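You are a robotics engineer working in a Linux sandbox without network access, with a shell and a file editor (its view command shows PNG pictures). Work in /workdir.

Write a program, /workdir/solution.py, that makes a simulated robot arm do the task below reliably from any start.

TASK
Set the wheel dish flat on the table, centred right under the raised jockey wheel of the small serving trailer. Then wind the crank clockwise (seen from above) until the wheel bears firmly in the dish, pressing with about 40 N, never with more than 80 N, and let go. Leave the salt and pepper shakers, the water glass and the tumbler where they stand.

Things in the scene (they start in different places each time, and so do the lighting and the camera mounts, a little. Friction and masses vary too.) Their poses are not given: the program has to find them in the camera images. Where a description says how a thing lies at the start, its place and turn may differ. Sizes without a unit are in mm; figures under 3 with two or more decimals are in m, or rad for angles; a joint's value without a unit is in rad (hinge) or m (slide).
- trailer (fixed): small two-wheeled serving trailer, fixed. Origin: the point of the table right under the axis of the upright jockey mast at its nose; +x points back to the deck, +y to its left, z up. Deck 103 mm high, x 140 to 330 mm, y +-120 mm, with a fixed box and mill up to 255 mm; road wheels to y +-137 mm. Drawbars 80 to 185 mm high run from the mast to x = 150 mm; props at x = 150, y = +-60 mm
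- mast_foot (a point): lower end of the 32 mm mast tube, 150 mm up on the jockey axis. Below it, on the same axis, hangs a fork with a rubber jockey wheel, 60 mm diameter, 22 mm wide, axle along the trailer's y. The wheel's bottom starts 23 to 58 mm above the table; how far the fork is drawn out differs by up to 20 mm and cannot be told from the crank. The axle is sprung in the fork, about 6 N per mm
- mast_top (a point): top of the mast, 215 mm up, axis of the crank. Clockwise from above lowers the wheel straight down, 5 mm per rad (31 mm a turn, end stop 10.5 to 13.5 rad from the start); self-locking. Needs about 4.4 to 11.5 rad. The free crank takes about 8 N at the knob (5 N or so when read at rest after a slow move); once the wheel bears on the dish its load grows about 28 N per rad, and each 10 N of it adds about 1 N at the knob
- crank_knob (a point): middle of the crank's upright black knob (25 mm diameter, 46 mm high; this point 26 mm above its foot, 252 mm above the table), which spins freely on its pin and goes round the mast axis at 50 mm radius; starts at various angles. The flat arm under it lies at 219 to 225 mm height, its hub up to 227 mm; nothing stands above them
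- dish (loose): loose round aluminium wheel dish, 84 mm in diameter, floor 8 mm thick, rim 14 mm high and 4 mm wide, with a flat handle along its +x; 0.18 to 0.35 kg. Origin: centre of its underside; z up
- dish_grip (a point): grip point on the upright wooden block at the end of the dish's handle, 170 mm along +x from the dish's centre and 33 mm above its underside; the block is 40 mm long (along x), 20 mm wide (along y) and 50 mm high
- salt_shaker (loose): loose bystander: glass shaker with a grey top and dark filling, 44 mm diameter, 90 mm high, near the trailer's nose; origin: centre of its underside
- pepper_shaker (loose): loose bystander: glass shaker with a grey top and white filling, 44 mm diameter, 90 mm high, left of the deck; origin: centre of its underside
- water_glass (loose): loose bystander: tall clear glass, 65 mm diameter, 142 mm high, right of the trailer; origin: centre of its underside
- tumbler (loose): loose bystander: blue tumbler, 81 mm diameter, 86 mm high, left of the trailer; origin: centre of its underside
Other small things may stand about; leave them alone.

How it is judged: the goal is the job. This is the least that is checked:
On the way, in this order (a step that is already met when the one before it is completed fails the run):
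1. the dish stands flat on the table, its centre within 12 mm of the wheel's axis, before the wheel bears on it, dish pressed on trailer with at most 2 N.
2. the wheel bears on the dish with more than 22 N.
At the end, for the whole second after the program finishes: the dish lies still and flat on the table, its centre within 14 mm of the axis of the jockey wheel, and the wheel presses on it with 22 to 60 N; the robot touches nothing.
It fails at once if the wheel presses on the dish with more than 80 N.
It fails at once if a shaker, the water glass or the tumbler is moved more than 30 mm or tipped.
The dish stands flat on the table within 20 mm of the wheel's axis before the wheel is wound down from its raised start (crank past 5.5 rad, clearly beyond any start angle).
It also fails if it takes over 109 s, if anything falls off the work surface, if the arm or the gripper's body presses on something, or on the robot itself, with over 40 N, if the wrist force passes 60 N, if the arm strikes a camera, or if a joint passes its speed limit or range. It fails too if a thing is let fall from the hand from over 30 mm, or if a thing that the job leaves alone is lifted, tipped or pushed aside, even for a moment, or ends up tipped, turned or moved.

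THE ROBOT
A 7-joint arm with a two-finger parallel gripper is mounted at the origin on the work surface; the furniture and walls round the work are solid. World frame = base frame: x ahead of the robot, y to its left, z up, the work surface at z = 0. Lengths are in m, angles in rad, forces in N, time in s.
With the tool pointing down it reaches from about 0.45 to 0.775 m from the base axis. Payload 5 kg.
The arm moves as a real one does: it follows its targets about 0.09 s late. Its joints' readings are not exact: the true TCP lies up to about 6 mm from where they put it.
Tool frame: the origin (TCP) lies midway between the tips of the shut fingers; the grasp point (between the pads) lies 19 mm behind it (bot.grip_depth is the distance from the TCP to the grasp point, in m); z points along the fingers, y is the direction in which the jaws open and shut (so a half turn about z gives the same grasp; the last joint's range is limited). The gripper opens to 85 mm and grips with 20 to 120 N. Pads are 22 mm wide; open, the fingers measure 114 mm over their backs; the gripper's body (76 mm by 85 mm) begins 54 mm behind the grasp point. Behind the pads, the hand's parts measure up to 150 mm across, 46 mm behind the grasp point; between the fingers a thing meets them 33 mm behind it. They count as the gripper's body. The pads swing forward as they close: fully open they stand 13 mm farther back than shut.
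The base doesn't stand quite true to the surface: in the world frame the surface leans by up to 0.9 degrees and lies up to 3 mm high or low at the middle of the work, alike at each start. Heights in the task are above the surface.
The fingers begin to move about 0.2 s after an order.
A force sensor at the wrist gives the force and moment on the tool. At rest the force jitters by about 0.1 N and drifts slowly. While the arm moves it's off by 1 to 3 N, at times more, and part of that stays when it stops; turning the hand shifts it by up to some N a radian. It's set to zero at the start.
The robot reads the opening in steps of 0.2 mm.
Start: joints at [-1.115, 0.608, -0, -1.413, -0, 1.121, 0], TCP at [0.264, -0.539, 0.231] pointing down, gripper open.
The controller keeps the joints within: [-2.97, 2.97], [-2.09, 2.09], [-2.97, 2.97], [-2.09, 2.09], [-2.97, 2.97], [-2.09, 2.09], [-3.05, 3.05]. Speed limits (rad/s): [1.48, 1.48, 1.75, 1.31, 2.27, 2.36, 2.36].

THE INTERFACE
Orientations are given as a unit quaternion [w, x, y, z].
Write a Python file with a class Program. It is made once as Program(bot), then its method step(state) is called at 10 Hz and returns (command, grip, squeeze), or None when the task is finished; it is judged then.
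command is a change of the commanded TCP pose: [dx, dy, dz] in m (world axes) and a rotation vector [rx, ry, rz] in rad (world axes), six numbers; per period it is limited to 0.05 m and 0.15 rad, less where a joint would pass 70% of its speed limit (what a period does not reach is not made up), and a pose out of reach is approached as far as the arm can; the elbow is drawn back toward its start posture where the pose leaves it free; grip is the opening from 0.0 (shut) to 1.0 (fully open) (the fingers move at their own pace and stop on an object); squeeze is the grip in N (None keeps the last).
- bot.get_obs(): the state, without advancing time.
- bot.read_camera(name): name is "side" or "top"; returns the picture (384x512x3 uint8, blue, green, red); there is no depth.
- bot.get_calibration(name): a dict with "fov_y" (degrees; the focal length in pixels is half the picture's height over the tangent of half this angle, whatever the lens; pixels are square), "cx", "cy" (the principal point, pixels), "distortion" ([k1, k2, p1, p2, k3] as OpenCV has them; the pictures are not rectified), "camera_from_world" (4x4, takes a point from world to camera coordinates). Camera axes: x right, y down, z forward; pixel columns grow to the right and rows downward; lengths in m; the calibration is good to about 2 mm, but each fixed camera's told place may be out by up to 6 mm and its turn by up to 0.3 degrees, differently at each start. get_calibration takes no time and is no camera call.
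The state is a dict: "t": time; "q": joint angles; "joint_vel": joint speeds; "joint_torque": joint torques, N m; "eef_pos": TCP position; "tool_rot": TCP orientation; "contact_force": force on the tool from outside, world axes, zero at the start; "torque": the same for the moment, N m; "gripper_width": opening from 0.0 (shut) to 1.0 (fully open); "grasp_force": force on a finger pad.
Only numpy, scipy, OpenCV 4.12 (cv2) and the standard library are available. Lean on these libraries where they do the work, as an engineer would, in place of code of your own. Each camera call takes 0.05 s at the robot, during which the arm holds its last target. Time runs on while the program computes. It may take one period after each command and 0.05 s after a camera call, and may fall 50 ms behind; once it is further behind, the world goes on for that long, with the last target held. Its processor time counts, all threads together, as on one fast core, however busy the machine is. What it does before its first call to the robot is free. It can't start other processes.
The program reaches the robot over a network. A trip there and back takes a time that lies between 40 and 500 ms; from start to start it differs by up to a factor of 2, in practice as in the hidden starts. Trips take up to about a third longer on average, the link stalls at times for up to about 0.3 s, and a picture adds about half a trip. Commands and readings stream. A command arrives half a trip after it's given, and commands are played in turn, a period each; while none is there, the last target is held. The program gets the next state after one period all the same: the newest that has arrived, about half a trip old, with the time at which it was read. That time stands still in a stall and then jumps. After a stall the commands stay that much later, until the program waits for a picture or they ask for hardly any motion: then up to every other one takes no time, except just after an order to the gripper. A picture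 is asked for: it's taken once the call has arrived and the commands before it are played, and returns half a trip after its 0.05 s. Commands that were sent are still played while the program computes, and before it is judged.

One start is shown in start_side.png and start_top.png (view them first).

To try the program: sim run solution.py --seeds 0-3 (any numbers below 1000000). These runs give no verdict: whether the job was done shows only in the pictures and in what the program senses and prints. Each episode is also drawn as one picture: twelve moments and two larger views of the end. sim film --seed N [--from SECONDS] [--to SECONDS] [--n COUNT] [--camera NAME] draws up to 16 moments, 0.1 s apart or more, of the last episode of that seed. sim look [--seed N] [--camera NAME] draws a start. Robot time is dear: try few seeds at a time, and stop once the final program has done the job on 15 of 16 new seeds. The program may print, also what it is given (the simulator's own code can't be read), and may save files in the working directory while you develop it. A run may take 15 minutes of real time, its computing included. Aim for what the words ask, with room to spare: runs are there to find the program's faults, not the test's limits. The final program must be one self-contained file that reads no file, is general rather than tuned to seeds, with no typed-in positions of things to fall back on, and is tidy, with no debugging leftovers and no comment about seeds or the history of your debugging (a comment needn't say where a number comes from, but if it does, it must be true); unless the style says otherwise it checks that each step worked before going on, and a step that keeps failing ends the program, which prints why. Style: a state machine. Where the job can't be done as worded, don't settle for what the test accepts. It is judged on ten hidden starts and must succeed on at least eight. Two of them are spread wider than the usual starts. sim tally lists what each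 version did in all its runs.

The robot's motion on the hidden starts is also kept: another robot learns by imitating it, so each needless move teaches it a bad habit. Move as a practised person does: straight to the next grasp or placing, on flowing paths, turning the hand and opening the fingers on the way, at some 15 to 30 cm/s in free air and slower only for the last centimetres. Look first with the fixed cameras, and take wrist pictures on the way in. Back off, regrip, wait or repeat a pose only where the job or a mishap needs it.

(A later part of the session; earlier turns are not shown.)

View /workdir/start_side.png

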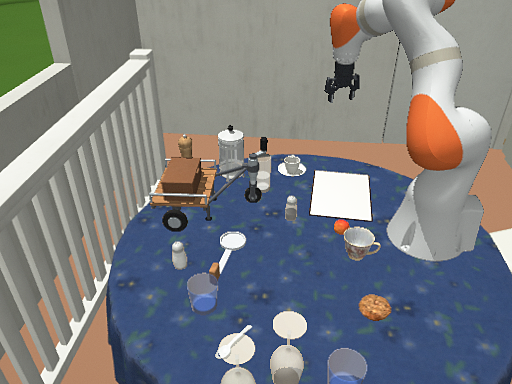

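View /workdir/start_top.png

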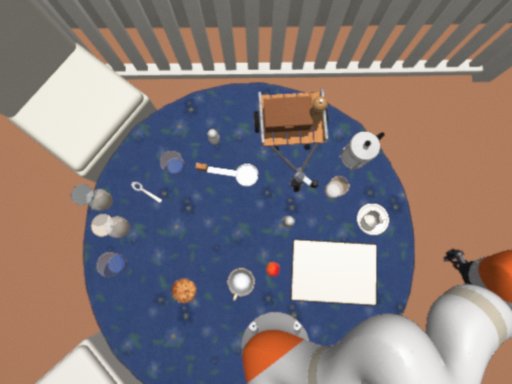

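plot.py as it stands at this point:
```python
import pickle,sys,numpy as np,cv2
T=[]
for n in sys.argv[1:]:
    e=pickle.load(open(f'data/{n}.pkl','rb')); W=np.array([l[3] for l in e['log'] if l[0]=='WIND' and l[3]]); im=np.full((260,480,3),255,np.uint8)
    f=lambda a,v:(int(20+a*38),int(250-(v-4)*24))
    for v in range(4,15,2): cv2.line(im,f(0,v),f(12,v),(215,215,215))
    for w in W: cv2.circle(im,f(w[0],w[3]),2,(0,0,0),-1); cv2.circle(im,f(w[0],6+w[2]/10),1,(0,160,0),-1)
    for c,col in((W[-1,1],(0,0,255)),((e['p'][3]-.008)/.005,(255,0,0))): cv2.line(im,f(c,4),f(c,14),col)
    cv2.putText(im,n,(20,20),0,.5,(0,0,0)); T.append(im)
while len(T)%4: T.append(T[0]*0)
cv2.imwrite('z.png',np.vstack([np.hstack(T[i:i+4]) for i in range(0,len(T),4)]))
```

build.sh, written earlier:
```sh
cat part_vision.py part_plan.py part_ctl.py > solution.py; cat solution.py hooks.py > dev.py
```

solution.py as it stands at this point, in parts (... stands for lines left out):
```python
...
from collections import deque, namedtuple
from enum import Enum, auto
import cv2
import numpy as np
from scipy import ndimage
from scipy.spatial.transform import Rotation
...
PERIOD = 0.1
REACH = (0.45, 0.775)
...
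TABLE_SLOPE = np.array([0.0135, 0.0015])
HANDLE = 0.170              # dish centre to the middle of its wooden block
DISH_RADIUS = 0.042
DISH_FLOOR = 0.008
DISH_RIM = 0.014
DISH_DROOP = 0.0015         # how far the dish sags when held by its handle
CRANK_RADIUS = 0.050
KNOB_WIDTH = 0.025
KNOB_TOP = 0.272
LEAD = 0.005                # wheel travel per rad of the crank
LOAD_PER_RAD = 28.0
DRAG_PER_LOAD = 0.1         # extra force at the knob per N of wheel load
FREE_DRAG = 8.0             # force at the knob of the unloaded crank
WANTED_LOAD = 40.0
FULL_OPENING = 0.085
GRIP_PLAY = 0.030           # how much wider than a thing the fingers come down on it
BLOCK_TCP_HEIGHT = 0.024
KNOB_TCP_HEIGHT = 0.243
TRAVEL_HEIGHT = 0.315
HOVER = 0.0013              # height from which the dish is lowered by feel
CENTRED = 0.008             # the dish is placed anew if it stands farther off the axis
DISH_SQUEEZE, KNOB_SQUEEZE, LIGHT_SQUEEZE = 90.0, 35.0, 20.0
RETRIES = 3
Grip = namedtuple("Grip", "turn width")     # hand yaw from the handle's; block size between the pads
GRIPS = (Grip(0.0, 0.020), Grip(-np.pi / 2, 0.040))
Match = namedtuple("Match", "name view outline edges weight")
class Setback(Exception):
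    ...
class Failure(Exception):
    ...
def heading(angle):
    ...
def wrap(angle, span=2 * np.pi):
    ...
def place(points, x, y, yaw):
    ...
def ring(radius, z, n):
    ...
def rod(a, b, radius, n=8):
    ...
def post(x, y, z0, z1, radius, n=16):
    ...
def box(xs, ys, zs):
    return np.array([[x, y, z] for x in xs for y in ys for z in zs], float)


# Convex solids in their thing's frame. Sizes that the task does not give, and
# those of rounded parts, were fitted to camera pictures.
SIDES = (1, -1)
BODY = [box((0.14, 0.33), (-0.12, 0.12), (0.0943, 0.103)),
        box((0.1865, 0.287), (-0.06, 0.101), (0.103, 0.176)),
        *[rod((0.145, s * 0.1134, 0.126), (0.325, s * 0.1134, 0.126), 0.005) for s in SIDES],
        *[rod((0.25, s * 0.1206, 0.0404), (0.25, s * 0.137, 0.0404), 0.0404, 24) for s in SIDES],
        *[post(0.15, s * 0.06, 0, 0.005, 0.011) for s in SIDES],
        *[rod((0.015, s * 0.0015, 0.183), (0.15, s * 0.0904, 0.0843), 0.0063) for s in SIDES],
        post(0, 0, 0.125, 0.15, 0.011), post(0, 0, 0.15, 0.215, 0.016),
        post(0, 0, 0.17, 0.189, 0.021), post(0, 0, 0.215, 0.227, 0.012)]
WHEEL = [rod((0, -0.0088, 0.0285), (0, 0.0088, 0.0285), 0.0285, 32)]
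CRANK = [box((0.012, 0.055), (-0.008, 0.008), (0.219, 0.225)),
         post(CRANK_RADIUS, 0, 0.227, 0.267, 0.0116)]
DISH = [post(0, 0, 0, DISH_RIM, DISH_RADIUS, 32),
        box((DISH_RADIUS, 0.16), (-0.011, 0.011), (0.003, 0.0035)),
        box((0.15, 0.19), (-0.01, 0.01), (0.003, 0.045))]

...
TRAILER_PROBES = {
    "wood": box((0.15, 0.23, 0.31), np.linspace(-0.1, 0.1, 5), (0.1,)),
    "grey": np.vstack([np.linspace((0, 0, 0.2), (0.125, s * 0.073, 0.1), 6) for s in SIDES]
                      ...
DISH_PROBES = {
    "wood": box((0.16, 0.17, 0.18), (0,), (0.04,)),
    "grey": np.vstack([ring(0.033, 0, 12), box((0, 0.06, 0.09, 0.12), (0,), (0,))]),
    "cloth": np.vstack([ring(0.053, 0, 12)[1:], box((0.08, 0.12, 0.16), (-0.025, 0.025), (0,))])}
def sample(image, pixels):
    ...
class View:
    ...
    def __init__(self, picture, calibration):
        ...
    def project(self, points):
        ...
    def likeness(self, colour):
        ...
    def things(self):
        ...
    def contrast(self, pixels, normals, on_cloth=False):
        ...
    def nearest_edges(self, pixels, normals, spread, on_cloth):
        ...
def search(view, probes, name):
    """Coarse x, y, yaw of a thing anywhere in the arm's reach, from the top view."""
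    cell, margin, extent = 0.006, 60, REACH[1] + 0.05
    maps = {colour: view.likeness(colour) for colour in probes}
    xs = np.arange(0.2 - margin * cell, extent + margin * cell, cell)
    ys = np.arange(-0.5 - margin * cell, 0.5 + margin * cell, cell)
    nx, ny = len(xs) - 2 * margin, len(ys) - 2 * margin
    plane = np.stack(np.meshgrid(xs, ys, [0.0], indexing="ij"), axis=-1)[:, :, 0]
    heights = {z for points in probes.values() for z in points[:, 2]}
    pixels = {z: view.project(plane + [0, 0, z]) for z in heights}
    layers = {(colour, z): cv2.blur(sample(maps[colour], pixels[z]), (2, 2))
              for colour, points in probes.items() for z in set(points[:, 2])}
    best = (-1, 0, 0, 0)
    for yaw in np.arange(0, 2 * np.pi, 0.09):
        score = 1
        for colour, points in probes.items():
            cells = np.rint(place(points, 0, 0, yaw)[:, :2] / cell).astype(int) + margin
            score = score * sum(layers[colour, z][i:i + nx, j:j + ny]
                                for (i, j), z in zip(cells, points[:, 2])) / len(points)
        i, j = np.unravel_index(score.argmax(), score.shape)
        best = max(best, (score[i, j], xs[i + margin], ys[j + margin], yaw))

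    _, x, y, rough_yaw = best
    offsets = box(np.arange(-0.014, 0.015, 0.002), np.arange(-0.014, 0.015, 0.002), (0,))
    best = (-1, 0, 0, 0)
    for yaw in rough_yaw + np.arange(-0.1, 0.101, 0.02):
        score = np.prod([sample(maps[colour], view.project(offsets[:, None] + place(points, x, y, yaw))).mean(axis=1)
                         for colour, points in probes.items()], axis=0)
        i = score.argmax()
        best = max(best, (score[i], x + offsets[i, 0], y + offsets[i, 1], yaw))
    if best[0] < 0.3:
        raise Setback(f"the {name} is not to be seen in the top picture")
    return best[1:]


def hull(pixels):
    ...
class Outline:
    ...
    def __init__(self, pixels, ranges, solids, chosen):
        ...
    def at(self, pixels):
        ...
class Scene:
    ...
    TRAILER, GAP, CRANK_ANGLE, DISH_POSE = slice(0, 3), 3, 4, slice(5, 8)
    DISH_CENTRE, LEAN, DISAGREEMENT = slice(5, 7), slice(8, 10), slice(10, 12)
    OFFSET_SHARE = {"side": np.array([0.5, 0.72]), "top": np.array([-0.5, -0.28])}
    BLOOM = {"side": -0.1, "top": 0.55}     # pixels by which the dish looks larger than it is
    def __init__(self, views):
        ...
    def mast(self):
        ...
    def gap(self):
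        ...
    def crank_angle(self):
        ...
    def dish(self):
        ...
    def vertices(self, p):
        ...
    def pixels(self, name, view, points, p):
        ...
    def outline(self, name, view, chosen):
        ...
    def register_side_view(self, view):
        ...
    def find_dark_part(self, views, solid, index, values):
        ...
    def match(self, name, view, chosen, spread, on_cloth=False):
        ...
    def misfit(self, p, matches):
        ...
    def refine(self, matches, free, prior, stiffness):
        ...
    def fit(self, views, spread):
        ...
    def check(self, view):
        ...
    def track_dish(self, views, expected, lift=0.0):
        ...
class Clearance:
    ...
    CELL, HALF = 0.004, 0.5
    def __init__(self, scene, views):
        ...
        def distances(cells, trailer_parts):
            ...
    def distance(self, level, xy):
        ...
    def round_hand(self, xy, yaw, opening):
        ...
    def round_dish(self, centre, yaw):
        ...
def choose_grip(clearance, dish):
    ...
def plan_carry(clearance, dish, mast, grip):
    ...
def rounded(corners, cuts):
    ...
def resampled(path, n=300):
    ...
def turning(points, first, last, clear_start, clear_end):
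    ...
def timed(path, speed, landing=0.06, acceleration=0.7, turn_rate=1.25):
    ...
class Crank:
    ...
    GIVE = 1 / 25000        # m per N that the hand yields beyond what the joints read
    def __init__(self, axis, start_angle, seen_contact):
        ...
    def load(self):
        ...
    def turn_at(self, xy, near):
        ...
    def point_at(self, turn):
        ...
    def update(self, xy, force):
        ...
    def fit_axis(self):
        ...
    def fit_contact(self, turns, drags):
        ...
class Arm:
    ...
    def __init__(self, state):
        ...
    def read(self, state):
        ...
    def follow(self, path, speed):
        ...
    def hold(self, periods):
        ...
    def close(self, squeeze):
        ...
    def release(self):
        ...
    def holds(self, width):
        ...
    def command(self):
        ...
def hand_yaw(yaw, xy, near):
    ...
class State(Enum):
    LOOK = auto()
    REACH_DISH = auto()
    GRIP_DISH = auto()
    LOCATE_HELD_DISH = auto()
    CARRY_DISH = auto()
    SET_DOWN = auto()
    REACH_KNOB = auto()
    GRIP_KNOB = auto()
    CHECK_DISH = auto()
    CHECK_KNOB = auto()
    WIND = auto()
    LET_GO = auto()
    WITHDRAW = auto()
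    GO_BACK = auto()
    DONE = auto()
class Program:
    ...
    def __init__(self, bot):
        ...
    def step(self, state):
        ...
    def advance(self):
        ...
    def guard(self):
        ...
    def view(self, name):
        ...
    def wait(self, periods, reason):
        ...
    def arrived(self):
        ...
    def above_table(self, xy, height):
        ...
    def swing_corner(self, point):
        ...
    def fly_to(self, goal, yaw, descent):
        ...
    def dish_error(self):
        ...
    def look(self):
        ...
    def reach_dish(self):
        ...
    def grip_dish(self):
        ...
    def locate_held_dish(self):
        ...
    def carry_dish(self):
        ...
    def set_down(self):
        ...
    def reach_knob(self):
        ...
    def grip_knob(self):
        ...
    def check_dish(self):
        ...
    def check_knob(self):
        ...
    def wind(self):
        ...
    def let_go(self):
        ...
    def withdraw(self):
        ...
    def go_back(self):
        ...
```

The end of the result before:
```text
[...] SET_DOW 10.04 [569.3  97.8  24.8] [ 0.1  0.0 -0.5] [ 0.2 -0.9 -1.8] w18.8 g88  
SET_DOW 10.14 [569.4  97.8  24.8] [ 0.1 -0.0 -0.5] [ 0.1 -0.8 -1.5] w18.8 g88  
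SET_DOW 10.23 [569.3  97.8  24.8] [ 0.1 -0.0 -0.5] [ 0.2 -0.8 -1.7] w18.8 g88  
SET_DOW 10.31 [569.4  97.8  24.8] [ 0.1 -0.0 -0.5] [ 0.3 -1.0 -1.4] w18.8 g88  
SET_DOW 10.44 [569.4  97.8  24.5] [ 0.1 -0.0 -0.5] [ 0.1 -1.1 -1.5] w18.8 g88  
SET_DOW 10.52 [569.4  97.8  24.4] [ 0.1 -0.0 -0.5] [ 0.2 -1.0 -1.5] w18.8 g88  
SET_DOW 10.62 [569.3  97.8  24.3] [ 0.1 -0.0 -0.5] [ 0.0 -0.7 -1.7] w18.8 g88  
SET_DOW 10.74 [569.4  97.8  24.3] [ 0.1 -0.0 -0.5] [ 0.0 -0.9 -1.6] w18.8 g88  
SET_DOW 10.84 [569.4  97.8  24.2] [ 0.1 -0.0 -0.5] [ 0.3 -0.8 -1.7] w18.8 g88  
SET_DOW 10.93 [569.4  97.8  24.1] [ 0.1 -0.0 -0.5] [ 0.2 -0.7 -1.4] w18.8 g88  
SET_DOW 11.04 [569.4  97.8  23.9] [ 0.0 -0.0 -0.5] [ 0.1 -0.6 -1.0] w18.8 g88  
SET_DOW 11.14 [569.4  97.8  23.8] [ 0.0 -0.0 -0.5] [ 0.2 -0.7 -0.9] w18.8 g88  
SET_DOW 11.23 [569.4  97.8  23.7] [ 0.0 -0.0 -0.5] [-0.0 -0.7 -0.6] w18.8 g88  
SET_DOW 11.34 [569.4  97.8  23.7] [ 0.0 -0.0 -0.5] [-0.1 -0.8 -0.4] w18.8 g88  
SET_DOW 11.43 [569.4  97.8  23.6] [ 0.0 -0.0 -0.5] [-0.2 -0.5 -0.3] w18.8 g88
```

```bash
cd /workdir; sed -i 's/rod((0, -0.0088, 0.0285), (0, 0.0088, 0.0285), 0.0285, 32)/rod((0, -0.0088, 0.0275), (0, 0.0088, 0.0275), 0.0285, 32)/' part_vision.py; sh build.sh
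cat > t7.py <<'E'
import pickle,glob,numpy as np,cv2
src=open('solution.py').read().replace("    if best[0] < 0.3:","    SC.append(round(float(best[0]),2))\n    if best[0] < 0.3:"); SC=[]; exec(src)
for f in sorted(glob.glob('data/*.pkl')):
    d=pickle.load(open(f,'rb')); SC.clear()
    V={p[1]:View(p[2],d['cal'][p[1]]) for p in d['pics'][:2]} if 'pics' in d else {c:View(d[c],d[c+'_cal']) for c in('side','top')}
    S=Scene(V); C=Clearance(S,V); g=choose_grip(C,S.dish); c,y=plan_carry(C,S.dish,S.mast,g); b=S.dish[:2]+.17*heading(S.dish[2])
    print(f[5:-4],SC,[round(float(np.mean(S.match('side',V['side'],k,.5).weight>.3)),2) for k in (range(14),[S.wheel],[S.knob])],'gap %.1f'%(S.gap*1e3),g.width,'room %.3f %.3f'%(C.round_hand(b,S.dish[2]+g.turn,g.width+.03),C.round_dish(c,y).min()),'rblock %.2f rmast %.2f'%(np.linalg.norm(b),np.linalg.norm(S.mast)))
E
OMP_NUM_THREADS=1 python3 t7.py; python3 plot.py e52859 e47863 e56449 e49576 e61921 e58089 e55350 e60226 e61980 e51070; sim film --seed 105 --from 4 --to 14 --n 16
```

View /workdir/z.png

```text
e47109 [0.77, 0.98] [0.82, 0.94, 0.8] gap 45.8 0.02 room 0.095 0.031 rblock 0.54 rmast 0.48
e47863 [0.79, 0.97] [0.87, 0.93, 0.98] gap 31.8 0.02 room 0.070 0.023 rblock 0.61 rmast 0.48
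e49576 [0.86, 0.79] [0.8, 0.96, 0.84] gap 44.2 0.02 room 0.096 0.062 rblock 0.54 rmast 0.50
e50216 [0.77, 0.97] [0.84, 1.0, 1.0] gap 39.5 0.02 room 0.042 0.024 rblock 0.69 rmast 0.50
e51070 [0.79, 0.97] [0.84, 1.0, 1.0] gap 39.3 0.02 room 0.074 0.023 rblock 0.44 rmast 0.51
e52859 [0.79, 1.0] [0.81, 0.9, 0.98] gap 47.4 0.02 room 0.103 0.082 rblock 0.58 rmast 0.53
e54373 [0.83, 0.97] [0.8, 1.0, 1.0] gap 37.6 0.02 room 0.082 0.038 rblock 0.63 rmast 0.55
e55350 [0.72, 0.97] [0.84, 0.89, 0.85] gap 32.8 0.02 room 0.148 0.049 rblock 0.61 rmast 0.55
e56449 [0.87, 0.99] [0.82, 0.89, 1.0] gap 31.4 0.02 room 0.102 0.023 rblock 0.61 rmast 0.56
e56711 [0.77, 1.0] [0.83, 1.0, 0.93] gap 39.4 0.02 room 0.026 0.065 rblock 0.64 rmast 0.57
e57238 [0.81, 0.98] [0.82, 0.96, 0.71] gap 44.9 0.04 room 0.036 0.037 rblock 0.67 rmast 0.57
e57450 [0.82, 0.95] [0.8, 0.95, 0.95] gap 39.5 0.02 room 0.065 0.057 rblock 0.55 rmast 0.57
e58089 [0.79, 0.93] [0.83, 1.0, 1.0] gap 39.0 0.02 room 0.110 0.084 rblock 0.54 rmast 0.58
e58153 [0.82, 1.0] [0.8, 0.98, 1.0] gap 31.1 0.04 room 0.024 0.038 rblock 0.67 rmast 0.58
e58554 [0.78, 0.99] [0.82, 0.94, 0.98] gap 24.7 0.02 room 0.048 0.056 rblock 0.72 rmast 0.59
e58796 [0.79, 0.98] [0.84, 0.92, 1.0] gap 49.7 0.02 room 0.124 0.038 rblock 0.50 rmast 0.59
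e60226 [0.84, 0.99] [0.81, 0.96, 0.9] gap 43.8 0.02 room 0.140 0.089 rblock 0.58 rmast 0.60
e61921 [0.78, 1.0] [0.82, 1.0, 1.0] gap 40.0 0.02 room 0.132 0.065 rblock 0.66 rmast 0.62
e61980 [0.79, 0.95] [0.82, 0.98, 0.93] gap 53.2 0.02 room 0.030 0.076 rblock 0.68 rmast 0.63
e63868 [0.81, 0.97] [0.8, 0.98, 0.98] gap 34.3 0.02 room 0.106 0.073 rblock 0.59 rmast 0.64
s0 [0.82, 1.0] [0.8, 0.98, 1.0] gap 31.1 0.04 room 0.024 0.038 rblock 0.67 rmast 0.58
s1 [0.79, 0.98] [0.84, 0.92, 1.0] gap 49.7 0.02 room 0.124 0.038 rblock 0.50 rmast 0.59
s10 [0.83, 0.98] [0.81, 0.87, 1.0] gap 32.0 0.02 room 0.118 0.050 rblock 0.54 rmast 0.62
s11 [0.79, 0.97] [0.87, 0.93, 0.98] gap 31.8 0.02 room 0.070 0.023 rblock 0.61 rmast 0.48
s12 [0.78, 1.0] [0.8, 0.98, 1.0] gap 27.4 0.02 room 0.037 0.050 rblock 0.72 rmast 0.61
s13 [0.78, 0.99] [0.82, 0.94, 0.98] gap 24.7 0.02 room 0.048 0.056 rblock 0.72 rmast 0.59
s14 [0.82, 0.95] [0.8, 0.95, 0.95] gap 39.5 0.02 room 0.065 0.057 rblock 0.55 rmast 0.57
s15 [0.87, 0.99] [0.82, 0.89, 1.0] gap 31.4 0.02 room 0.102 0.023 rblock 0.61 rmast 0.56
s2 [0.77, 0.97] [0.84, 1.0, 1.0] gap 39.5 0.02 room 0.042 0.024 rblock 0.69 rmast 0.50
s3 [0.77, 0.98] [0.82, 0.94, 0.8] gap 45.8 0.02 room 0.095 0.031 rblock 0.54 rmast 0.48
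s4 [0.81, 0.97] [0.8, 0.98, 0.98] gap 34.3 0.02 room 0.106 0.073 rblock 0.59 rmast 0.64
s5 [0.83, 0.97] [0.8, 1.0, 1.0] gap 37.7 0.02 room 0.083 0.038 rblock 0.63 rmast 0.55
s6 [0.81, 0.98] [0.82, 0.96, 0.59] gap 44.9 0.04 room 0.036 0.038 rblock 0.67 rmast 0.57
s7 [0.79, 0.99] [0.82, 0.9, 0.93] gap 36.9 0.02 room 0.102 0.066 rblock 0.61 rmast 0.49
s8 [0.88, 0.95] [0.86, 0.98, 0.97] gap 47.6 0.02 room 0.070 0.054 rblock 0.63 rmast 0.60
s9 [0.79, 1.0] [0.81, 0.9, 0.98] gap 47.4 0.02 room 0.103 0.082 rblock 0.58 rmast 0.53
picture: /workdir/pics/part_0_105.png
```

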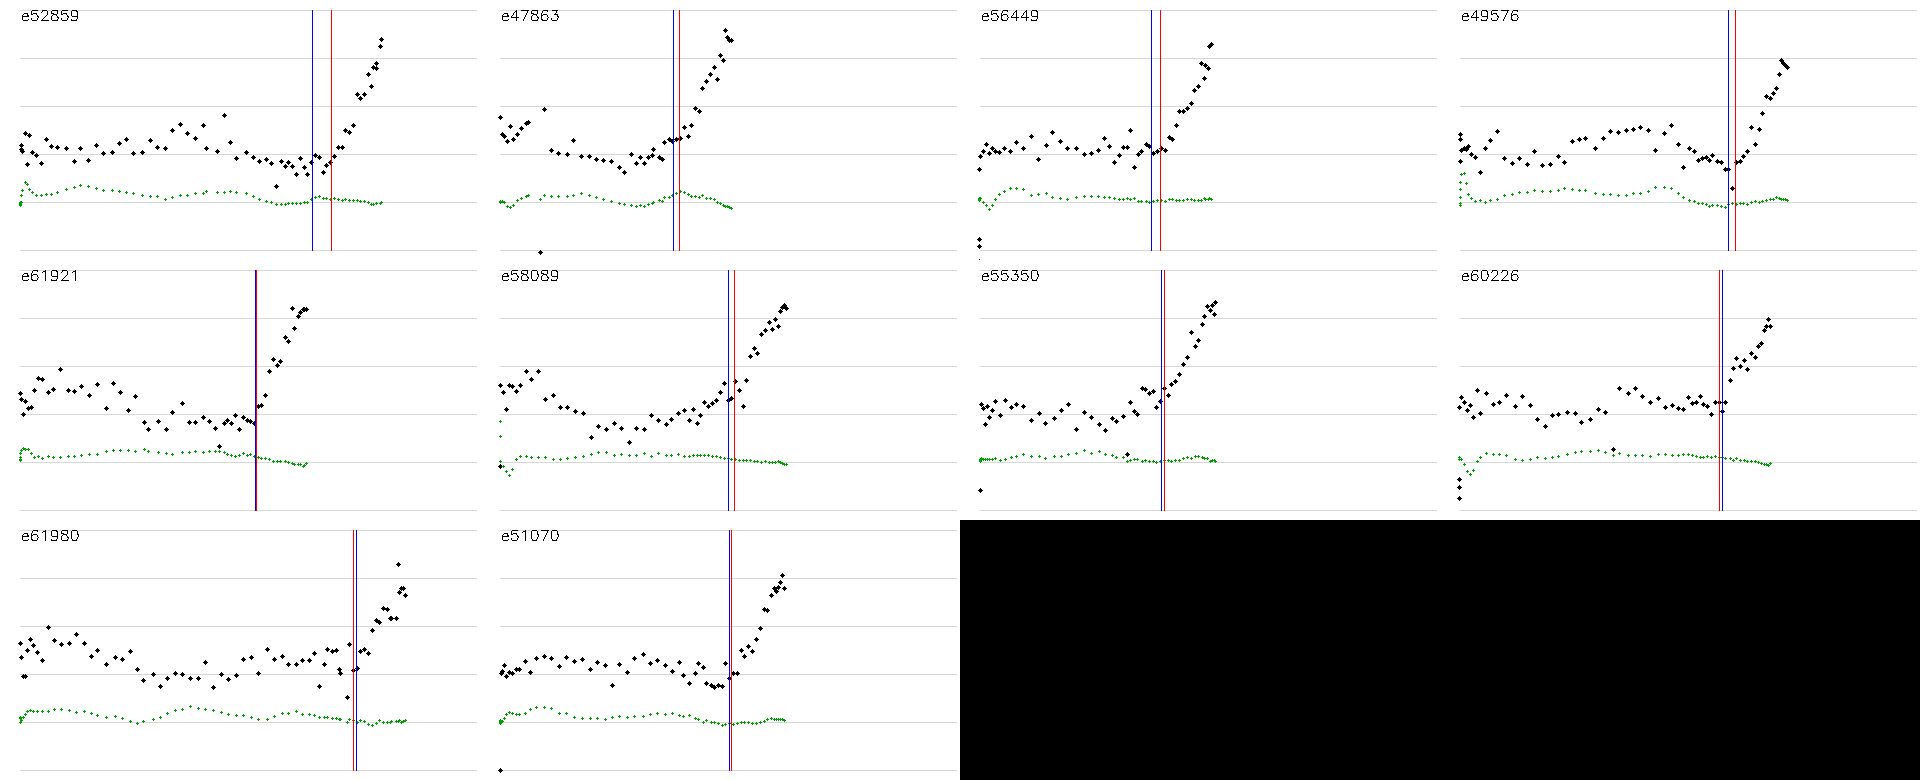

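View /workdir/pics/part_0_105.png

```bash
cd /workdir; cat solution.py
```

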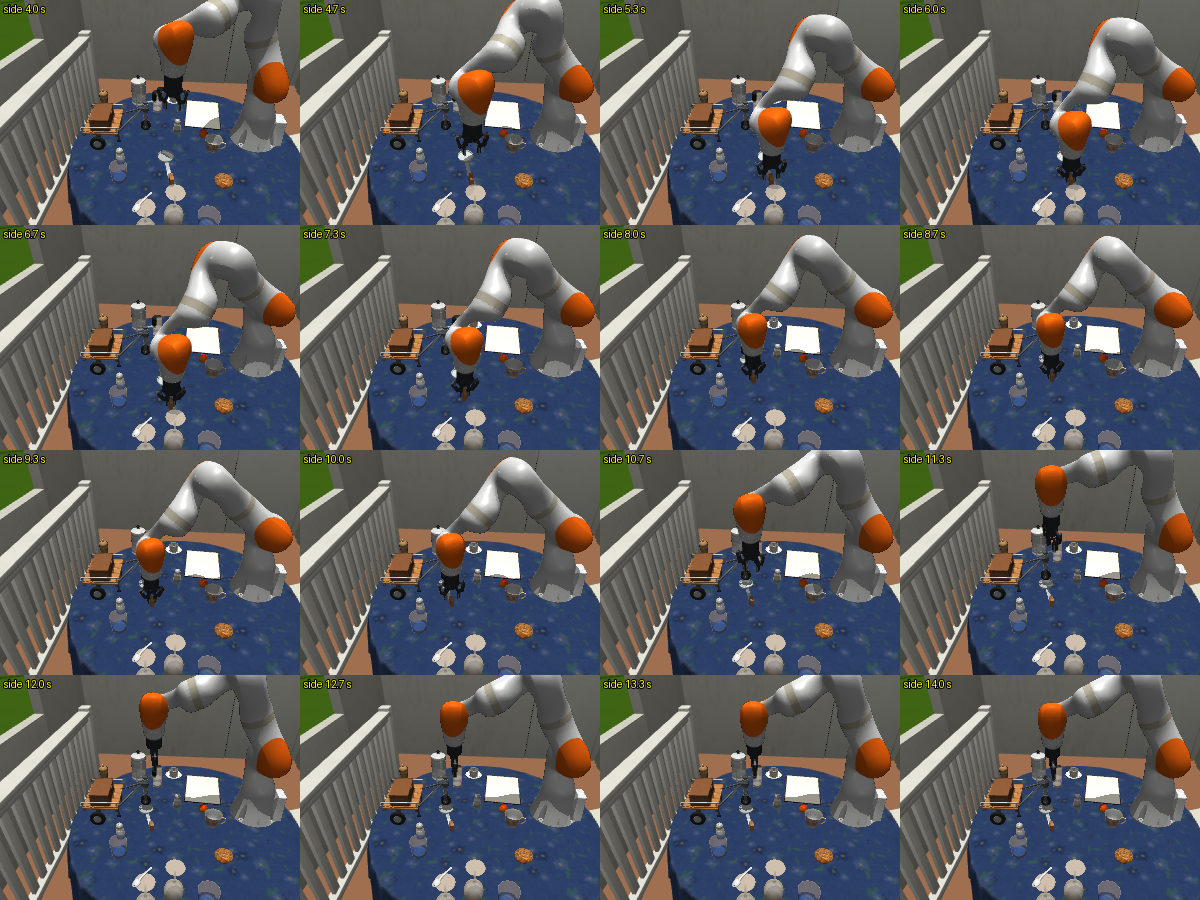

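```text
"""Put the wheel dish under the trailer's jockey wheel and wind the wheel down on it.

The scene is measured by fitting outline models of the trailer and the dish to
the two fixed cameras' pictures. Lengths are in m, angles in rad, forces in N.
"""
from collections import deque, namedtuple
from enum import Enum, auto

import cv2
import numpy as np
from scipy import ndimage
from scipy.spatial.transform import Rotation

cv2.setNumThreads(1)

PERIOD = 0.1
REACH = (0.45, 0.775)
# Rise of the table per m of x and y in the arm's readings, measured by touching it.
TABLE_SLOPE = np.array([0.0135, 0.0015])

HANDLE = 0.170              # dish centre to the middle of its wooden block
DISH_RADIUS = 0.042
DISH_FLOOR = 0.008
DISH_RIM = 0.014
DISH_DROOP = 0.0015         # how far the dish sags when held by its handle
CRANK_RADIUS = 0.050
KNOB_WIDTH = 0.025
KNOB_TOP = 0.272
LEAD = 0.005                # wheel travel per rad of the crank
LOAD_PER_RAD = 28.0
DRAG_PER_LOAD = 0.1         # extra force at the knob per N of wheel load
FREE_DRAG = 8.0             # force at the knob of the unloaded crank
WANTED_LOAD = 40.0

FULL_OPENING = 0.085
GRIP_PLAY = 0.030           # how much wider than a thing the fingers come down on it
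BLOCK_TCP_HEIGHT = 0.024
KNOB_TCP_HEIGHT = 0.243
TRAVEL_HEIGHT = 0.315
HOVER = 0.0013              # height from which the dish is lowered by feel
CENTRED = 0.008             # the dish is placed anew if it stands farther off the axis
DISH_SQUEEZE, KNOB_SQUEEZE, LIGHT_SQUEEZE = 90.0, 35.0, 20.0
RETRIES = 3

Grip = namedtuple("Grip", "turn width")     # hand yaw from the handle's; block size between the pads
GRIPS = (Grip(0.0, 0.020), Grip(-np.pi / 2, 0.040))
Match = namedtuple("Match", "name view outline edges weight")


class Setback(Exception):
    """A step did not work and is worth another try; the message says why."""


class Failure(Exception):
    """The job cannot go on; the message says why."""


# ---------------------------------------------------------------- geometry

def heading(angle):
    return np.stack([np.cos(angle), np.sin(angle)], axis=-1)


def wrap(angle, span=2 * np.pi):
    return (angle + span / 2) % span - span / 2


def place(points, x, y, yaw):
    """Points of a thing's own frame, with the thing standing at x, y, yaw."""
    c, s = np.cos(yaw), np.sin(yaw)
    return points @ np.array([[c, s, 0], [-s, c, 0], [0, 0, 1]]) + [x, y, 0]


def ring(radius, z, n):
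    return np.c_[radius * heading(np.arange(n) * 2 * np.pi / n), np.full(n, z)]


def rod(a, b, radius, n=8):
    axis = np.subtract(b, a)
    rim = Rotation.align_vectors([axis], [[0, 0, 1]])[0].apply(ring(radius, 0, n))
    return np.vstack([rim + a, rim + b])


def post(x, y, z0, z1, radius, n=16):
    return np.vstack([ring(radius, z0, n), ring(radius, z1, n)]) + [x, y, 0]


def box(xs, ys, zs):
    return np.array([[x, y, z] for x in xs for y in ys for z in zs], float)


# Convex solids in their thing's frame. Sizes that the task does not give, and
# those of rounded parts, were fitted to camera pictures.
SIDES = (1, -1)
BODY = [box((0.14, 0.33), (-0.12, 0.12), (0.0943, 0.103)),
        box((0.1865, 0.287), (-0.06, 0.101), (0.103, 0.176)),
        *[rod((0.145, s * 0.1134, 0.126), (0.325, s * 0.1134, 0.126), 0.005) for s in SIDES],
        *[rod((0.25, s * 0.1206, 0.0404), (0.25, s * 0.137, 0.0404), 0.0404, 24) for s in SIDES],
        *[post(0.15, s * 0.06, 0, 0.005, 0.011) for s in SIDES],
        *[rod((0.015, s * 0.0015, 0.183), (0.15, s * 0.0904, 0.0843), 0.0063) for s in SIDES],
        post(0, 0, 0.125, 0.15, 0.011), post(0, 0, 0.15, 0.215, 0.016),
        post(0, 0, 0.17, 0.189, 0.021), post(0, 0, 0.215, 0.227, 0.012)]
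WHEEL = [rod((0, -0.0088, 0.0275), (0, 0.0088, 0.0275), 0.0285, 32)]
CRANK = [box((0.012, 0.055), (-0.008, 0.008), (0.219, 0.225)),
         post(CRANK_RADIUS, 0, 0.227, 0.267, 0.0116)]
DISH = [post(0, 0, 0, DISH_RIM, DISH_RADIUS, 32),
        box((DISH_RADIUS, 0.16), (-0.011, 0.011), (0.003, 0.0035)),
        box((0.15, 0.19), (-0.01, 0.01), (0.003, 0.045))]

# Probe points, by the colour expected at them, for the coarse search from above.
TRAILER_PROBES = {
    "wood": box((0.15, 0.23, 0.31), np.linspace(-0.1, 0.1, 5), (0.1,)),
    "grey": np.vstack([np.linspace((0, 0, 0.2), (0.125, s * 0.073, 0.1), 6) for s in SIDES]
                      + [box((0.16, 0.24, 0.32), (-0.115, 0.115), (0.12,))]),
    "cloth": np.vstack([box((0.128,), (-0.12, -0.1, -0.03, 0, 0.03, 0.1, 0.12), (0.1,)),
                        box((0.15, 0.175), (-0.14, 0.14), (0.1,))])}
DISH_PROBES = {
    "wood": box((0.16, 0.17, 0.18), (0,), (0.04,)),
    "grey": np.vstack([ring(0.033, 0, 12), box((0, 0.06, 0.09, 0.12), (0,), (0,))]),
    "cloth": np.vstack([ring(0.053, 0, 12)[1:], box((0.08, 0.12, 0.16), (-0.025, 0.025), (0,))])}


# ------------------------------------------------------------------ vision

def sample(image, pixels):
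    pixels = pixels.astype(np.float32)
    return cv2.remap(image, pixels[..., 0], pixels[..., 1], cv2.INTER_LINEAR)


class View:
    """One picture with its camera's calibration."""

    def __init__(self, picture, calibration):
        self.focal = picture.shape[0] / 2 / np.tan(np.radians(calibration["fov_y"]) / 2)
        self.centre = np.array([calibration["cx"], calibration["cy"]])
        self.distortion = np.asarray(calibration["distortion"], float)
        pose = np.asarray(calibration["camera_from_world"], float)
        self.rotation, self.translation = pose[:3, :3], pose[:3, 3]
        self.position = -self.rotation.T @ self.translation
        self.image = cv2.GaussianBlur(picture.astype(np.float32), (0, 0), 0.6)
        blue, green, red = cv2.split(self.image)
        self.brightness = cv2.max(cv2.max(blue, green), red)
        self.blueness = (blue - red) / (blue + red + 1)

    def project(self, points):
        """Pixels of world points (OpenCV's lens model, without its costly Jacobian)."""
        p = points @ self.rotation.T + self.translation
        x, y = p[..., 0] / p[..., 2], p[..., 1] / p[..., 2]
        k1, k2, p1, p2, k3 = self.distortion
        r = x * x + y * y
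        gain = 1 + r * (k1 + r * (k2 + r * k3)) + 2 * (p1 * y + p2 * x)
        return np.stack([x * gain + p2 * r, y * gain + p1 * r], axis=-1) * self.focal + self.centre

    def likeness(self, colour):
        """How much each pixel looks like cloth, wood or grey metal, in any light."""
        tint = self.blueness
        return np.clip({"cloth": tint / 0.2, "wood": -tint / 0.2, "grey": 1 - abs(tint) / 0.25}[colour], 0, 1)

    def things(self):
        """Mask of what is not the blue cloth or its small print."""
        cloth = (self.blueness > 0.2).astype(np.float32)
        share = cv2.blur(cloth, (61, 61)) + 1e-6
        tint, level = (cv2.blur(a * cloth, (61, 61)) / share for a in (self.blueness, self.brightness))
        mask = (self.blueness < np.maximum(0.62 * tint, 0.12)) | (self.brightness > 1.2 * level)
        return mask.astype(np.uint8)

    def contrast(self, pixels, normals, on_cloth=False):
        """Colour step across edges; on_cloth counts only a step outward to blue, so no shadows."""
        step = sample(self.image, pixels + normals / 2) - sample(self.image, pixels - normals / 2)
        return 1.5 * (step[..., 0] - step[..., 2]).clip(0) if on_cloth else np.linalg.norm(step, axis=-1)

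    def nearest_edges(self, pixels, normals, spread, on_cloth):
        """The nearest clear edge along each normal, and a weight for it."""
        steps = np.arange(-3, 3.01, 0.125)
        step = self.contrast(pixels[:, None] + normals[:, None] * steps[:, None], normals[:, None], on_cloth)
        peak = step >= ndimage.maximum_filter1d(step, 3, axis=1)
        best = (peak * np.sqrt(step) * np.exp(-0.5 * (steps / spread) ** 2)).argmax(axis=1)
        weight = np.clip((step[np.arange(len(best)), best] - 6) / 20, 0, 1)
        return pixels + normals * steps[best, None], weight * (abs(steps[best]) < 2 * spread)


def search(view, probes, name):
    """Coarse x, y, yaw of a thing anywhere in the arm's reach, from the top view."""
    cell, margin, extent = 0.006, 60, REACH[1] + 0.05
    maps = {colour: view.likeness(colour) for colour in probes}
    xs = np.arange(0.2 - margin * cell, extent + margin * cell, cell)
    ys = np.arange(-0.5 - margin * cell, 0.5 + margin * cell, cell)
    nx, ny = len(xs) - 2 * margin, len(ys) - 2 * margin
    plane = np.stack(np.meshgrid(xs, ys, [0.0], indexing="ij"), axis=-1)[:, :, 0]
    heights = {z for points in probes.values() for z in points[:, 2]}
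    pixels = {z: view.project(plane + [0, 0, z]) for z in heights}
    layers = {(colour, z): cv2.blur(sample(maps[colour], pixels[z]), (2, 2))
              for colour, points in probes.items() for z in set(points[:, 2])}
    best = (-1, 0, 0, 0)
    for yaw in np.arange(0, 2 * np.pi, 0.09):
        score = 1
        for colour, points in probes.items():
            cells = np.rint(place(points, 0, 0, yaw)[:, :2] / cell).astype(int) + margin
            score = score * sum(layers[colour, z][i:i + nx, j:j + ny]
                                for (i, j), z in zip(cells, points[:, 2])) / len(points)
        i, j = np.unravel_index(score.argmax(), score.shape)
        best = max(best, (score[i, j], xs[i + margin], ys[j + margin], yaw))

    _, x, y, rough_yaw = best
    offsets = box(np.arange(-0.014, 0.015, 0.002), np.arange(-0.014, 0.015, 0.002), (0,))
    best = (-1, 0, 0, 0)
    for yaw in rough_yaw + np.arange(-0.1, 0.101, 0.02):
        score = np.prod([sample(maps[colour], view.project(offsets[:, None] + place(points, x, y, yaw))).mean(axis=1)
                         for colour, points in probes.items()], axis=0)
        i = score.argmax()
        best = max(best, (score[i], x + offsets[i, 0], y + offsets[i, 1], yaw))
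    if best[0] < 0.3:
        raise Setback(f"the {name} is not to be seen in the top picture")
    return best[1:]


def hull(pixels):
    """Corner indices of a solid's outline, its sides and their outward normals."""
    corners = cv2.convexHull(pixels.astype(np.float32), returnPoints=False).ravel()
    sides = pixels[np.roll(corners, -1)] - pixels[corners]
    return corners, sides, sides[:, ::-1] * [1, -1] / (np.linalg.norm(sides, axis=1, keepdims=True) + 1e-9)


class Outline:
    """Points, a pixel apart, on the visible outlines of the chosen solids.

    Each lies between two vertices, so it can be moved with the model.
    """

    def __init__(self, pixels, ranges, solids, chosen):
        hulls = [hull(pixels[solid]) for solid in solids]
        depths = [ranges[solid].mean() for solid in solids]
        rows = []
        for k in chosen:
            corners, sides, normals = hulls[k]
            corners = solids[k][corners]
            along = np.r_[0, np.cumsum(np.linalg.norm(sides, axis=1))]
            at = np.interp(np.arange(0.5, along[-1]), along, np.arange(len(along)))
            side, share = at.astype(int), at % 1
            points = pixels[corners[side]] + share[:, None] * sides[side]
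            seen = np.ones(len(points), bool)
            for solid, (tips, _, outward), depth in zip(solids, hulls, depths):
                if depth < depths[k]:
                    seen &= (points @ outward.T - (outward * pixels[solid[tips]]).sum(axis=1)).max(axis=1) > 1
            rows.append(np.c_[corners[side], np.roll(corners, -1)[side], share, normals[side]][seen])
        rows = np.vstack(rows)
        self.first, self.second = rows[:, 0].astype(int), rows[:, 1].astype(int)
        self.share, self.normals = rows[:, 2:3], rows[:, 3:]

    def at(self, pixels):
        return pixels[self.first] * (1 - self.share) + pixels[self.second] * self.share


class Scene:
    """Poses of the trailer, its wheel and crank, the dish and the table's lean.

    The two cameras' calibrations disagree a little. That is fitted too, as an
    offset shared between them.
    """

    TRAILER, GAP, CRANK_ANGLE, DISH_POSE = slice(0, 3), 3, 4, slice(5, 8)
    DISH_CENTRE, LEAN, DISAGREEMENT = slice(5, 7), slice(8, 10), slice(10, 12)
    OFFSET_SHARE = {"side": np.array([0.5, 0.72]), "top": np.array([-0.5, -0.28])}
    BLOOM = {"side": -0.1, "top": 0.55}     # pixels by which the dish looks larger than it is

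    def __init__(self, views):
        self.groups = [np.vstack(group) for group in (BODY, WHEEL, CRANK, DISH)]
        sizes = [len(solid) for solid in BODY + WHEEL + CRANK + DISH]
        self.solids = np.split(np.arange(sum(sizes)), np.cumsum(sizes)[:-1])
        self.wheel, self.rim = len(BODY), len(BODY + WHEEL + CRANK)
        self.knob = self.rim - 1

        self.p, self.dish_lift = np.zeros(12), 0.0
        self.p[self.TRAILER] = search(views["top"], TRAILER_PROBES, "trailer")
        self.p[self.DISH_POSE] = search(views["top"], DISH_PROBES, "dish")
        self.register_side_view(views["side"])
        self.find_dark_part(views, self.wheel, self.GAP, np.arange(0.008, 0.068, 0.002))
        self.find_dark_part(views, self.knob, self.CRANK_ANGLE, np.arange(0, 2 * np.pi, 0.06))
        for spread in (1.5, 1.2, 0.9, 0.8):
            self.fit(views, spread)
        self.check(views["side"])

    @property
    def mast(self):
        return self.p[:2]

    @property
    def gap(self):
        """Height of the wheel's bottom above the table."""
        return self.p[self.GAP]

    @property
    def crank_angle(self):
        return self.p[self.CRANK_ANGLE]

    @property
    def dish(self):
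        return self.p[self.DISH_POSE]

    def vertices(self, p):
        body, wheel, crank, dish = self.groups
        v = np.vstack([place(np.vstack([body, wheel + [0, 0, p[self.GAP]]]), *p[self.TRAILER]),
                       place(crank, p[0], p[1], p[self.CRANK_ANGLE]),
                       place(dish + [0, 0, self.dish_lift], *p[self.DISH_POSE])])
        return v + np.c_[-v[:, 2:] * p[self.LEAN], (v[:, :2] - p[:2]) @ p[self.LEAN]]

    def pixels(self, name, view, points, p):
        return view.project(points + [*(self.OFFSET_SHARE[name] * p[self.DISAGREEMENT]), 0])

    def outline(self, name, view, chosen):
        """The visible outline of the chosen solids, and where it lies in the picture."""
        v = self.vertices(self.p)
        pixels = self.pixels(name, view, v, self.p)
        outline = Outline(pixels, np.linalg.norm(v - view.position, axis=1), self.solids, chosen)
        return outline, outline.at(pixels)

    def register_side_view(self, view):
        """Find the offset that lays the model, as seen from above, on the side picture."""
        outline, points = self.outline("side", view, [*range(len(BODY)), *range(self.rim, len(self.solids))])
        offsets = box(np.arange(-0.026, 0.027, 0.002), np.arange(-0.033, 0.034, 0.003), (0,))
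        middle = np.array([*self.mast, 0.05])
        shifts = view.project(middle + offsets) - view.project(middle)
        score = np.sqrt(view.contrast(points[::3] + shifts[:, None], outline.normals[::3])).mean(axis=1)
        offset = offsets[score.argmax(), :2]
< truncated lines 325-580 >
...D * DRAG_PER_LOAD * np.array([0.85, 1, 1.15, 1.3])
        errors = drags - FREE_DRAG - slopes[:, None, None] * (turns - contacts[:, None]).clip(0)
        misfit = (errors @ np.linalg.inv(noise) * errors).sum(axis=-1)
        belief = np.exp((misfit.min() - misfit) / 2).sum(axis=0)
        belief *= (1 + ((contacts - self.seen_contact) / 0.5) ** 2) ** -3
        self.contact = belief @ contacts / belief.sum()


# ----------------------------------------------------------- state machine

class Arm:
    """The readings, the commanded pose (x, y, z, yaw; tool down) and the poses still to send."""

    def __init__(self, state):
        self.read(state)
        self.target = self.pose.copy()
        self.queue = deque()
        self.opening, self.squeeze, self.closed = FULL_OPENING, LIGHT_SQUEEZE, False

    def read(self, state):
        x, y, _ = Rotation.from_quat(state["tool_rot"], scalar_first=True).apply([1, 0, 0])
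        expected = state["q"][0] - state["q"][6]
        self.pose = np.r_[state["eef_pos"], expected + wrap(np.arctan2(y, x) - expected)]
        self.time = state["t"]
        self.force = np.asarray(state["contact_force"], float)
        self.width = state["gripper_width"] * FULL_OPENING
        self.grasp_force = state["grasp_force"]
        self.resting = np.abs(state["joint_vel"]).max() < 0.02

    def follow(self, path, speed):
        self.queue.extend(timed(np.array(path), speed))

    def hold(self, periods):
        self.queue.extend([self.queue[-1] if self.queue else self.target] * periods)

    def close(self, squeeze):
        self.closed, self.squeeze = True, squeeze

    def release(self):
        """Open the fingers again, and give them time to start."""
        self.closed = False
        self.hold(3)

    def holds(self, width):
        return -0.0035 < self.width - width < 0.012 and self.grasp_force > 8

    def command(self):
        pose = self.queue.popleft() if self.queue else self.target
        change, self.target = pose - self.target, pose
        return [*change[:3], 0.0, 0.0, change[3]], 0.0 if self.closed else self.opening / FULL_OPENING, self.squeeze


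def hand_yaw(yaw, xy, near):
    """Of the yaws that give the same grasp, the nearest one well within the last joint's range."""
    azimuth = np.arctan2(xy[1], xy[0])
    same = azimuth + wrap(yaw - azimuth, np.pi) + np.pi * np.array([-1, 0, 1])
    same = same[abs(same - azimuth) < 2.2]
    return same[abs(same - near).argmin()]


class State(Enum):
    LOOK = auto()
    REACH_DISH = auto()
    GRIP_DISH = auto()
    LOCATE_HELD_DISH = auto()
    CARRY_DISH = auto()
    SET_DOWN = auto()
    REACH_KNOB = auto()
    GRIP_KNOB = auto()
    CHECK_DISH = auto()
    CHECK_KNOB = auto()
    WIND = auto()
    LET_GO = auto()
    WITHDRAW = auto()
    GO_BACK = auto()
    DONE = auto()


class Program:
    """Each state has a method of its name, which runs once the queued poses have
    been sent and returns the next state. A setback leads back to a fresh look.
    """

    def __init__(self, bot):
        self.bot = bot
        self.arm = self.home = self.scene = self.crank = None
        self.state, self.periods = State.LOOK, 0
        self.setbacks = 0
        self.knob_missed = False
        self.hand_offset = np.zeros(2)      # the hand's place for the cameras, less its reading

    def step(self, state):
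        if self.arm is None:
            self.arm = Arm(state)
            self.home = self.arm.pose.copy()
        self.arm.read(state)
        try:
            self.guard()
            while not self.arm.queue and self.state is not State.DONE and self.advance():
                pass
        except Failure as failure:
            print(f"Stopped in {self.state.name}: {failure}")
            return None
        if self.state is State.DONE:
            return None
        return self.arm.command()

    def advance(self):
        """Run the current state; tell whether it led to another."""
        try:
            following = getattr(self, self.state.name.lower())()
        except Setback as setback:
            self.setbacks += 1
            if self.setbacks > RETRIES:
                raise Failure(f"{setback}, after {RETRIES} fresh tries") from None
            print(f"Trying again after {self.state.name}: {setback}")
            following = State.GO_BACK
        changed = following is not self.state
        self.state, self.periods = following, 0 if changed else self.periods + 1
        return changed

    def guard(self):
        if np.linalg.norm(self.arm.force) > 55:
            raise Failure("the force on the hand is too high")
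        if self.arm.time > 105:
            raise Failure("the time is up")

    def view(self, name):
        return View(self.bot.read_camera(name), self.bot.get_calibration(name))

    def wait(self, periods, reason):
        """Stay in this state, but not for ever."""
        if self.periods > periods:
            raise Setback(reason)
        return self.state

    def arrived(self):
        """Whether the hand is coming down on its goal; makes up for motion the arm dropped."""
        arm = self.arm
        error = arm.pose - arm.target
        if np.linalg.norm(error[:2]) < 0.0006 and abs(error[3]) < 0.02 and -0.001 < error[2] < 0.04:
            return True
        if arm.resting and self.periods % 15 == 14:
            goal, arm.target = arm.target, arm.pose.copy()
            arm.follow([arm.target, goal], 0.05)
        return False

    def above_table(self, xy, height):
        """Where the hand must go to be at a height over a point that the cameras see on the table."""
        return np.r_[xy - self.hand_offset - height * TABLE_SLOPE, height + (xy - self.scene.mast) @ TABLE_SLOPE]

    def swing_corner(self, point):
        """A via point that leads round the base between the start pose and a point of the work."""
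        azimuths = np.arctan2([self.home[1], point[1]], [self.home[0], point[0]])
        return 0.9 * np.mean(REACH) * heading(azimuths @ [0.7, 0.3])

    def fly_to(self, goal, yaw, descent):
        """Arc over the crank and come straight down on a goal, turning the hand on the way."""
        start, over = self.arm.target, np.r_[goal[:2], TRAVEL_HEIGHT]
        span = np.linalg.norm(goal[:2] - start[:2])
        if np.allclose(start, self.home):
            corner, cut, lift = self.swing_corner(goal), (0.25, 0.3 * span), 0
        else:
            corner, cut, lift = start[:2], (0.15, 0.55 * span), 0.09
        points = rounded([start[:3], np.r_[corner, TRAVEL_HEIGHT], over, goal],
                         [cut, (min(descent, 0.4 * span), descent)])
        self.arm.follow(turning(points, start[3], yaw, lift, over[2] - goal[2] - 0.6 * descent), 0.3)

    def dish_error(self):
        return np.linalg.norm(self.scene.dish[:2] - self.scene.mast)

    # -- the dish

    def look(self):
        views = {name: self.view(name) for name in ("side", "top")}
        self.scene = Scene(views)
        movable = self.scene.gap > DISH_RIM + 0.003
        if self.dish_error() < (0.6 * CENTRED if movable else CENTRED):
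            return State.REACH_KNOB
        if not movable:
            raise Failure("the jockey wheel is too low for the dish to pass under it")
        self.clearance = Clearance(self.scene, views)
        self.grip = choose_grip(self.clearance, self.scene.dish)
        return State.REACH_DISH

    def reach_dish(self):
        dish = self.scene.dish
        block = dish[:2] + HANDLE * heading(dish[2])
        yaw = hand_yaw(dish[2] + self.grip.turn, block, np.arctan2(block[1], block[0]))
        self.arm.opening = self.grip.width + GRIP_PLAY
        self.fly_to(self.above_table(block, BLOCK_TCP_HEIGHT), yaw, 0.17)
        return State.GRIP_DISH

    def grip_dish(self):
        if not self.arrived():
            return self.wait(40, "the hand did not get to the dish's handle")
        self.arm.close(DISH_SQUEEZE)
        self.arm.hold(5)
        self.lift = np.clip((self.scene.gap - DISH_RIM) / 2, HOVER, 0.008)
        self.arm.follow([self.arm.target, self.arm.target + [0, 0, self.lift, 0]], 0.06)
        self.arm.hold(1)
        return State.LOCATE_HELD_DISH

    def locate_held_dish(self):
        """The closing fingers pull the dish to the hand, which shows where the hand truly is."""
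        scene, before, views = self.scene, self.scene.dish.copy(), {}
        for name in ("top", "side"):
            views[name] = self.view(name)
            if scene.track_dish(views, before, self.lift - DISH_DROOP):
                jaws = heading(self.arm.target[3] + np.pi / 2)
                self.hand_offset = self.hand_offset + jaws * (jaws @ (scene.dish[:2] - before[:2]))
                return State.CARRY_DISH
        scene.dish[:] = before      # hidden by the arm; it is checked once it has been set down
        return State.CARRY_DISH

    def carry_dish(self):
        arm, scene = self.arm, self.scene
        if not arm.holds(self.grip.width):
            return self.wait(12, "the fingers missed the dish's handle")
        centres, yaws = plan_carry(self.clearance, scene.dish, scene.mast, self.grip)
        lever = np.r_[arm.target[:2] + self.hand_offset - centres[0], 0]
        hands = centres + [place(lever, 0, 0, yaw - yaws[0])[:2] for yaw in yaws]
        heights = arm.target[2] + (hands - hands[0]) @ TABLE_SLOPE
        path = np.c_[hands - self.hand_offset, heights, arm.target[3] + yaws - yaws[0]]
        path[-1, 2] -= self.lift - HOVER
        arm.follow(path, 0.2)
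        scene.dish[:] = *centres[-1], yaws[-1]
        return State.SET_DOWN

    def set_down(self):
        """Sink until the table bears the dish. The arm is very stiff and its readings
        are late, so the target is kept within a fraction of a millimetre of them.
        """
        arm = self.arm
        if not arm.holds(self.grip.width):
            raise Setback("the dish slipped from the fingers")
        self.hanging_force = min(self.hanging_force, arm.force[2]) if self.periods else arm.force[2]
        there = np.linalg.norm(arm.pose[:2] - arm.target[:2]) < 0.003
        if there and arm.force[2] > self.hanging_force + 4.5:
            arm.release()
            return State.REACH_KNOB
        if there:
            z = max(arm.target[2] - 0.0003, min(arm.pose[2] - 0.0005, arm.target[2]))
            arm.queue.append(np.r_[arm.target[:2], z, arm.target[3]])
        return self.wait(70, "the dish did not meet the table")

    # -- the crank

    def reach_knob(self):
        """The jaws close along the knob's way, so that it can yield to them.

        After a miss they close along the crank's arm, which forgives the other error.
        """
        scene = self.scene
        knob = scene.mast + CRANK_RADIUS * heading(scene.crank_angle)
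        yaw = hand_yaw(scene.crank_angle + self.knob_missed * np.pi / 2, knob, self.arm.target[3])
        self.arm.opening = max(self.arm.opening, KNOB_WIDTH + GRIP_PLAY)
        self.fly_to(self.above_table(knob, KNOB_TCP_HEIGHT), yaw, 0.04)
        return State.GRIP_KNOB

    def grip_knob(self):
        if not self.arrived():
            return self.wait(40, "the hand did not get to the knob")
        self.force_zero = self.arm.force
        self.arm.close(LIGHT_SQUEEZE)
        self.arm.hold(3)
        return State.CHECK_DISH

    def check_dish(self):
        if not self.scene.track_dish({"side": self.view("side")}, self.scene.dish.copy()):
            raise Setback("the dish is not to be seen under the wheel")
        if self.dish_error() >= CENTRED:
            raise Setback(f"the dish stands {1000 * self.dish_error():.0f} mm off the wheel's axis")
        return State.CHECK_KNOB

    def check_knob(self):
        scene, earlier = self.scene, self.crank
        if not self.arm.holds(KNOB_WIDTH):
            self.knob_missed ^= self.periods > 12
            return self.wait(12, "the fingers missed the knob")
        contact = (scene.gap - DISH_FLOOR) / LEAD
        if earlier:     # a loaded wheel does not show how far it has been wound
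            turn = earlier.turn + wrap(earlier.start_angle - scene.crank_angle - earlier.turn)
            contact = earlier.contact - turn
        self.crank = Crank(self.above_table(scene.mast, KNOB_TCP_HEIGHT)[:2], scene.crank_angle, contact)
        self.rate = 0.0
        self.yielded = np.r_[0, 0, self.arm.target[2] - self.arm.target[:2] @ TABLE_SLOPE]
        return State.WIND

    def wind(self):
        arm, crank = self.arm, self.crank
        if not arm.holds(KNOB_WIDTH):
            raise Setback("the knob slipped from the fingers")
        force = arm.force - self.force_zero
        crank.update(arm.pose[:2], force[:2])
        if crank.drag > 25:
            raise Failure("the crank is jammed")
        sent = crank.turn_at(arm.target[:2] - self.yielded[:2], crank.turn + 1)
        left = crank.contact + WANTED_LOAD / LOAD_PER_RAD - sent
        if -0.35 < left < 0.06 and abs(sent - crank.turn) < 0.06:
            return State.LET_GO

        # Gently until the axis has been felt out, briskly while free, slower under load.
        limit = min(0.6 + 2.5 * abs(crank.turn), 2.0, max(1.0, left - 1.2), 0.3 + 1.2 * abs(left))
        if abs(crank.side_force) > 20 or sent - crank.turn > 1.5:
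            limit = 0
        self.rate = np.clip(limit, self.rate - 0.5, self.rate + 0.2)
        if not -0.35 < left < 0.02:
            sent += np.clip(left, -self.rate * PERIOD, self.rate * PERIOD)
        xy = crank.point_at(sent)
        outward = heading(crank.start_angle - crank.turn)
        self.yielded += np.r_[3e-6 * crank.side_force * outward, 2e-6 * force[2]]
        if abs(crank.side_force) < 20:
            arm.close(KNOB_SQUEEZE)
        arm.queue.append(np.r_[np.r_[xy, xy @ TABLE_SLOPE] + self.yielded, arm.target[3]])
        return self.wait(400, "the crank does not get round")

    def let_go(self):
        arm = self.arm
        arm.release()
        arm.follow([arm.target, np.r_[arm.target[:2], TRAVEL_HEIGHT, arm.target[3]]], 0.2)
        return State.WITHDRAW

    def withdraw(self):
        if self.arm.pose[2] < KNOB_TOP + 0.015 or self.arm.grasp_force > 1:
            return self.wait(30, "the hand did not come clear of the knob")
        print(f"Done: dish {1000 * self.dish_error():.1f} mm off the axis, wheel load about {self.crank.load:.0f} N")
        return State.DONE

    def go_back(self):
        """Let go and return to the start pose, where the arm hides nothing."""
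        arm = self.arm
        start = arm.target
        if np.linalg.norm(start - self.home) > 0.01:
            arm.release()
            corner = self.swing_corner(start)
            rise = max(TRAVEL_HEIGHT - start[2], 0.01)
            points = rounded([start[:3], np.r_[start[:2], TRAVEL_HEIGHT], np.r_[corner, TRAVEL_HEIGHT], self.home[:3]],
                             [(0.5 * rise, 0.05), (0.15, 0.25)])
            arm.follow(turning(points, start[3], self.home[3], 0.6 * rise, 0), 0.3)
        return State.LOOK
```

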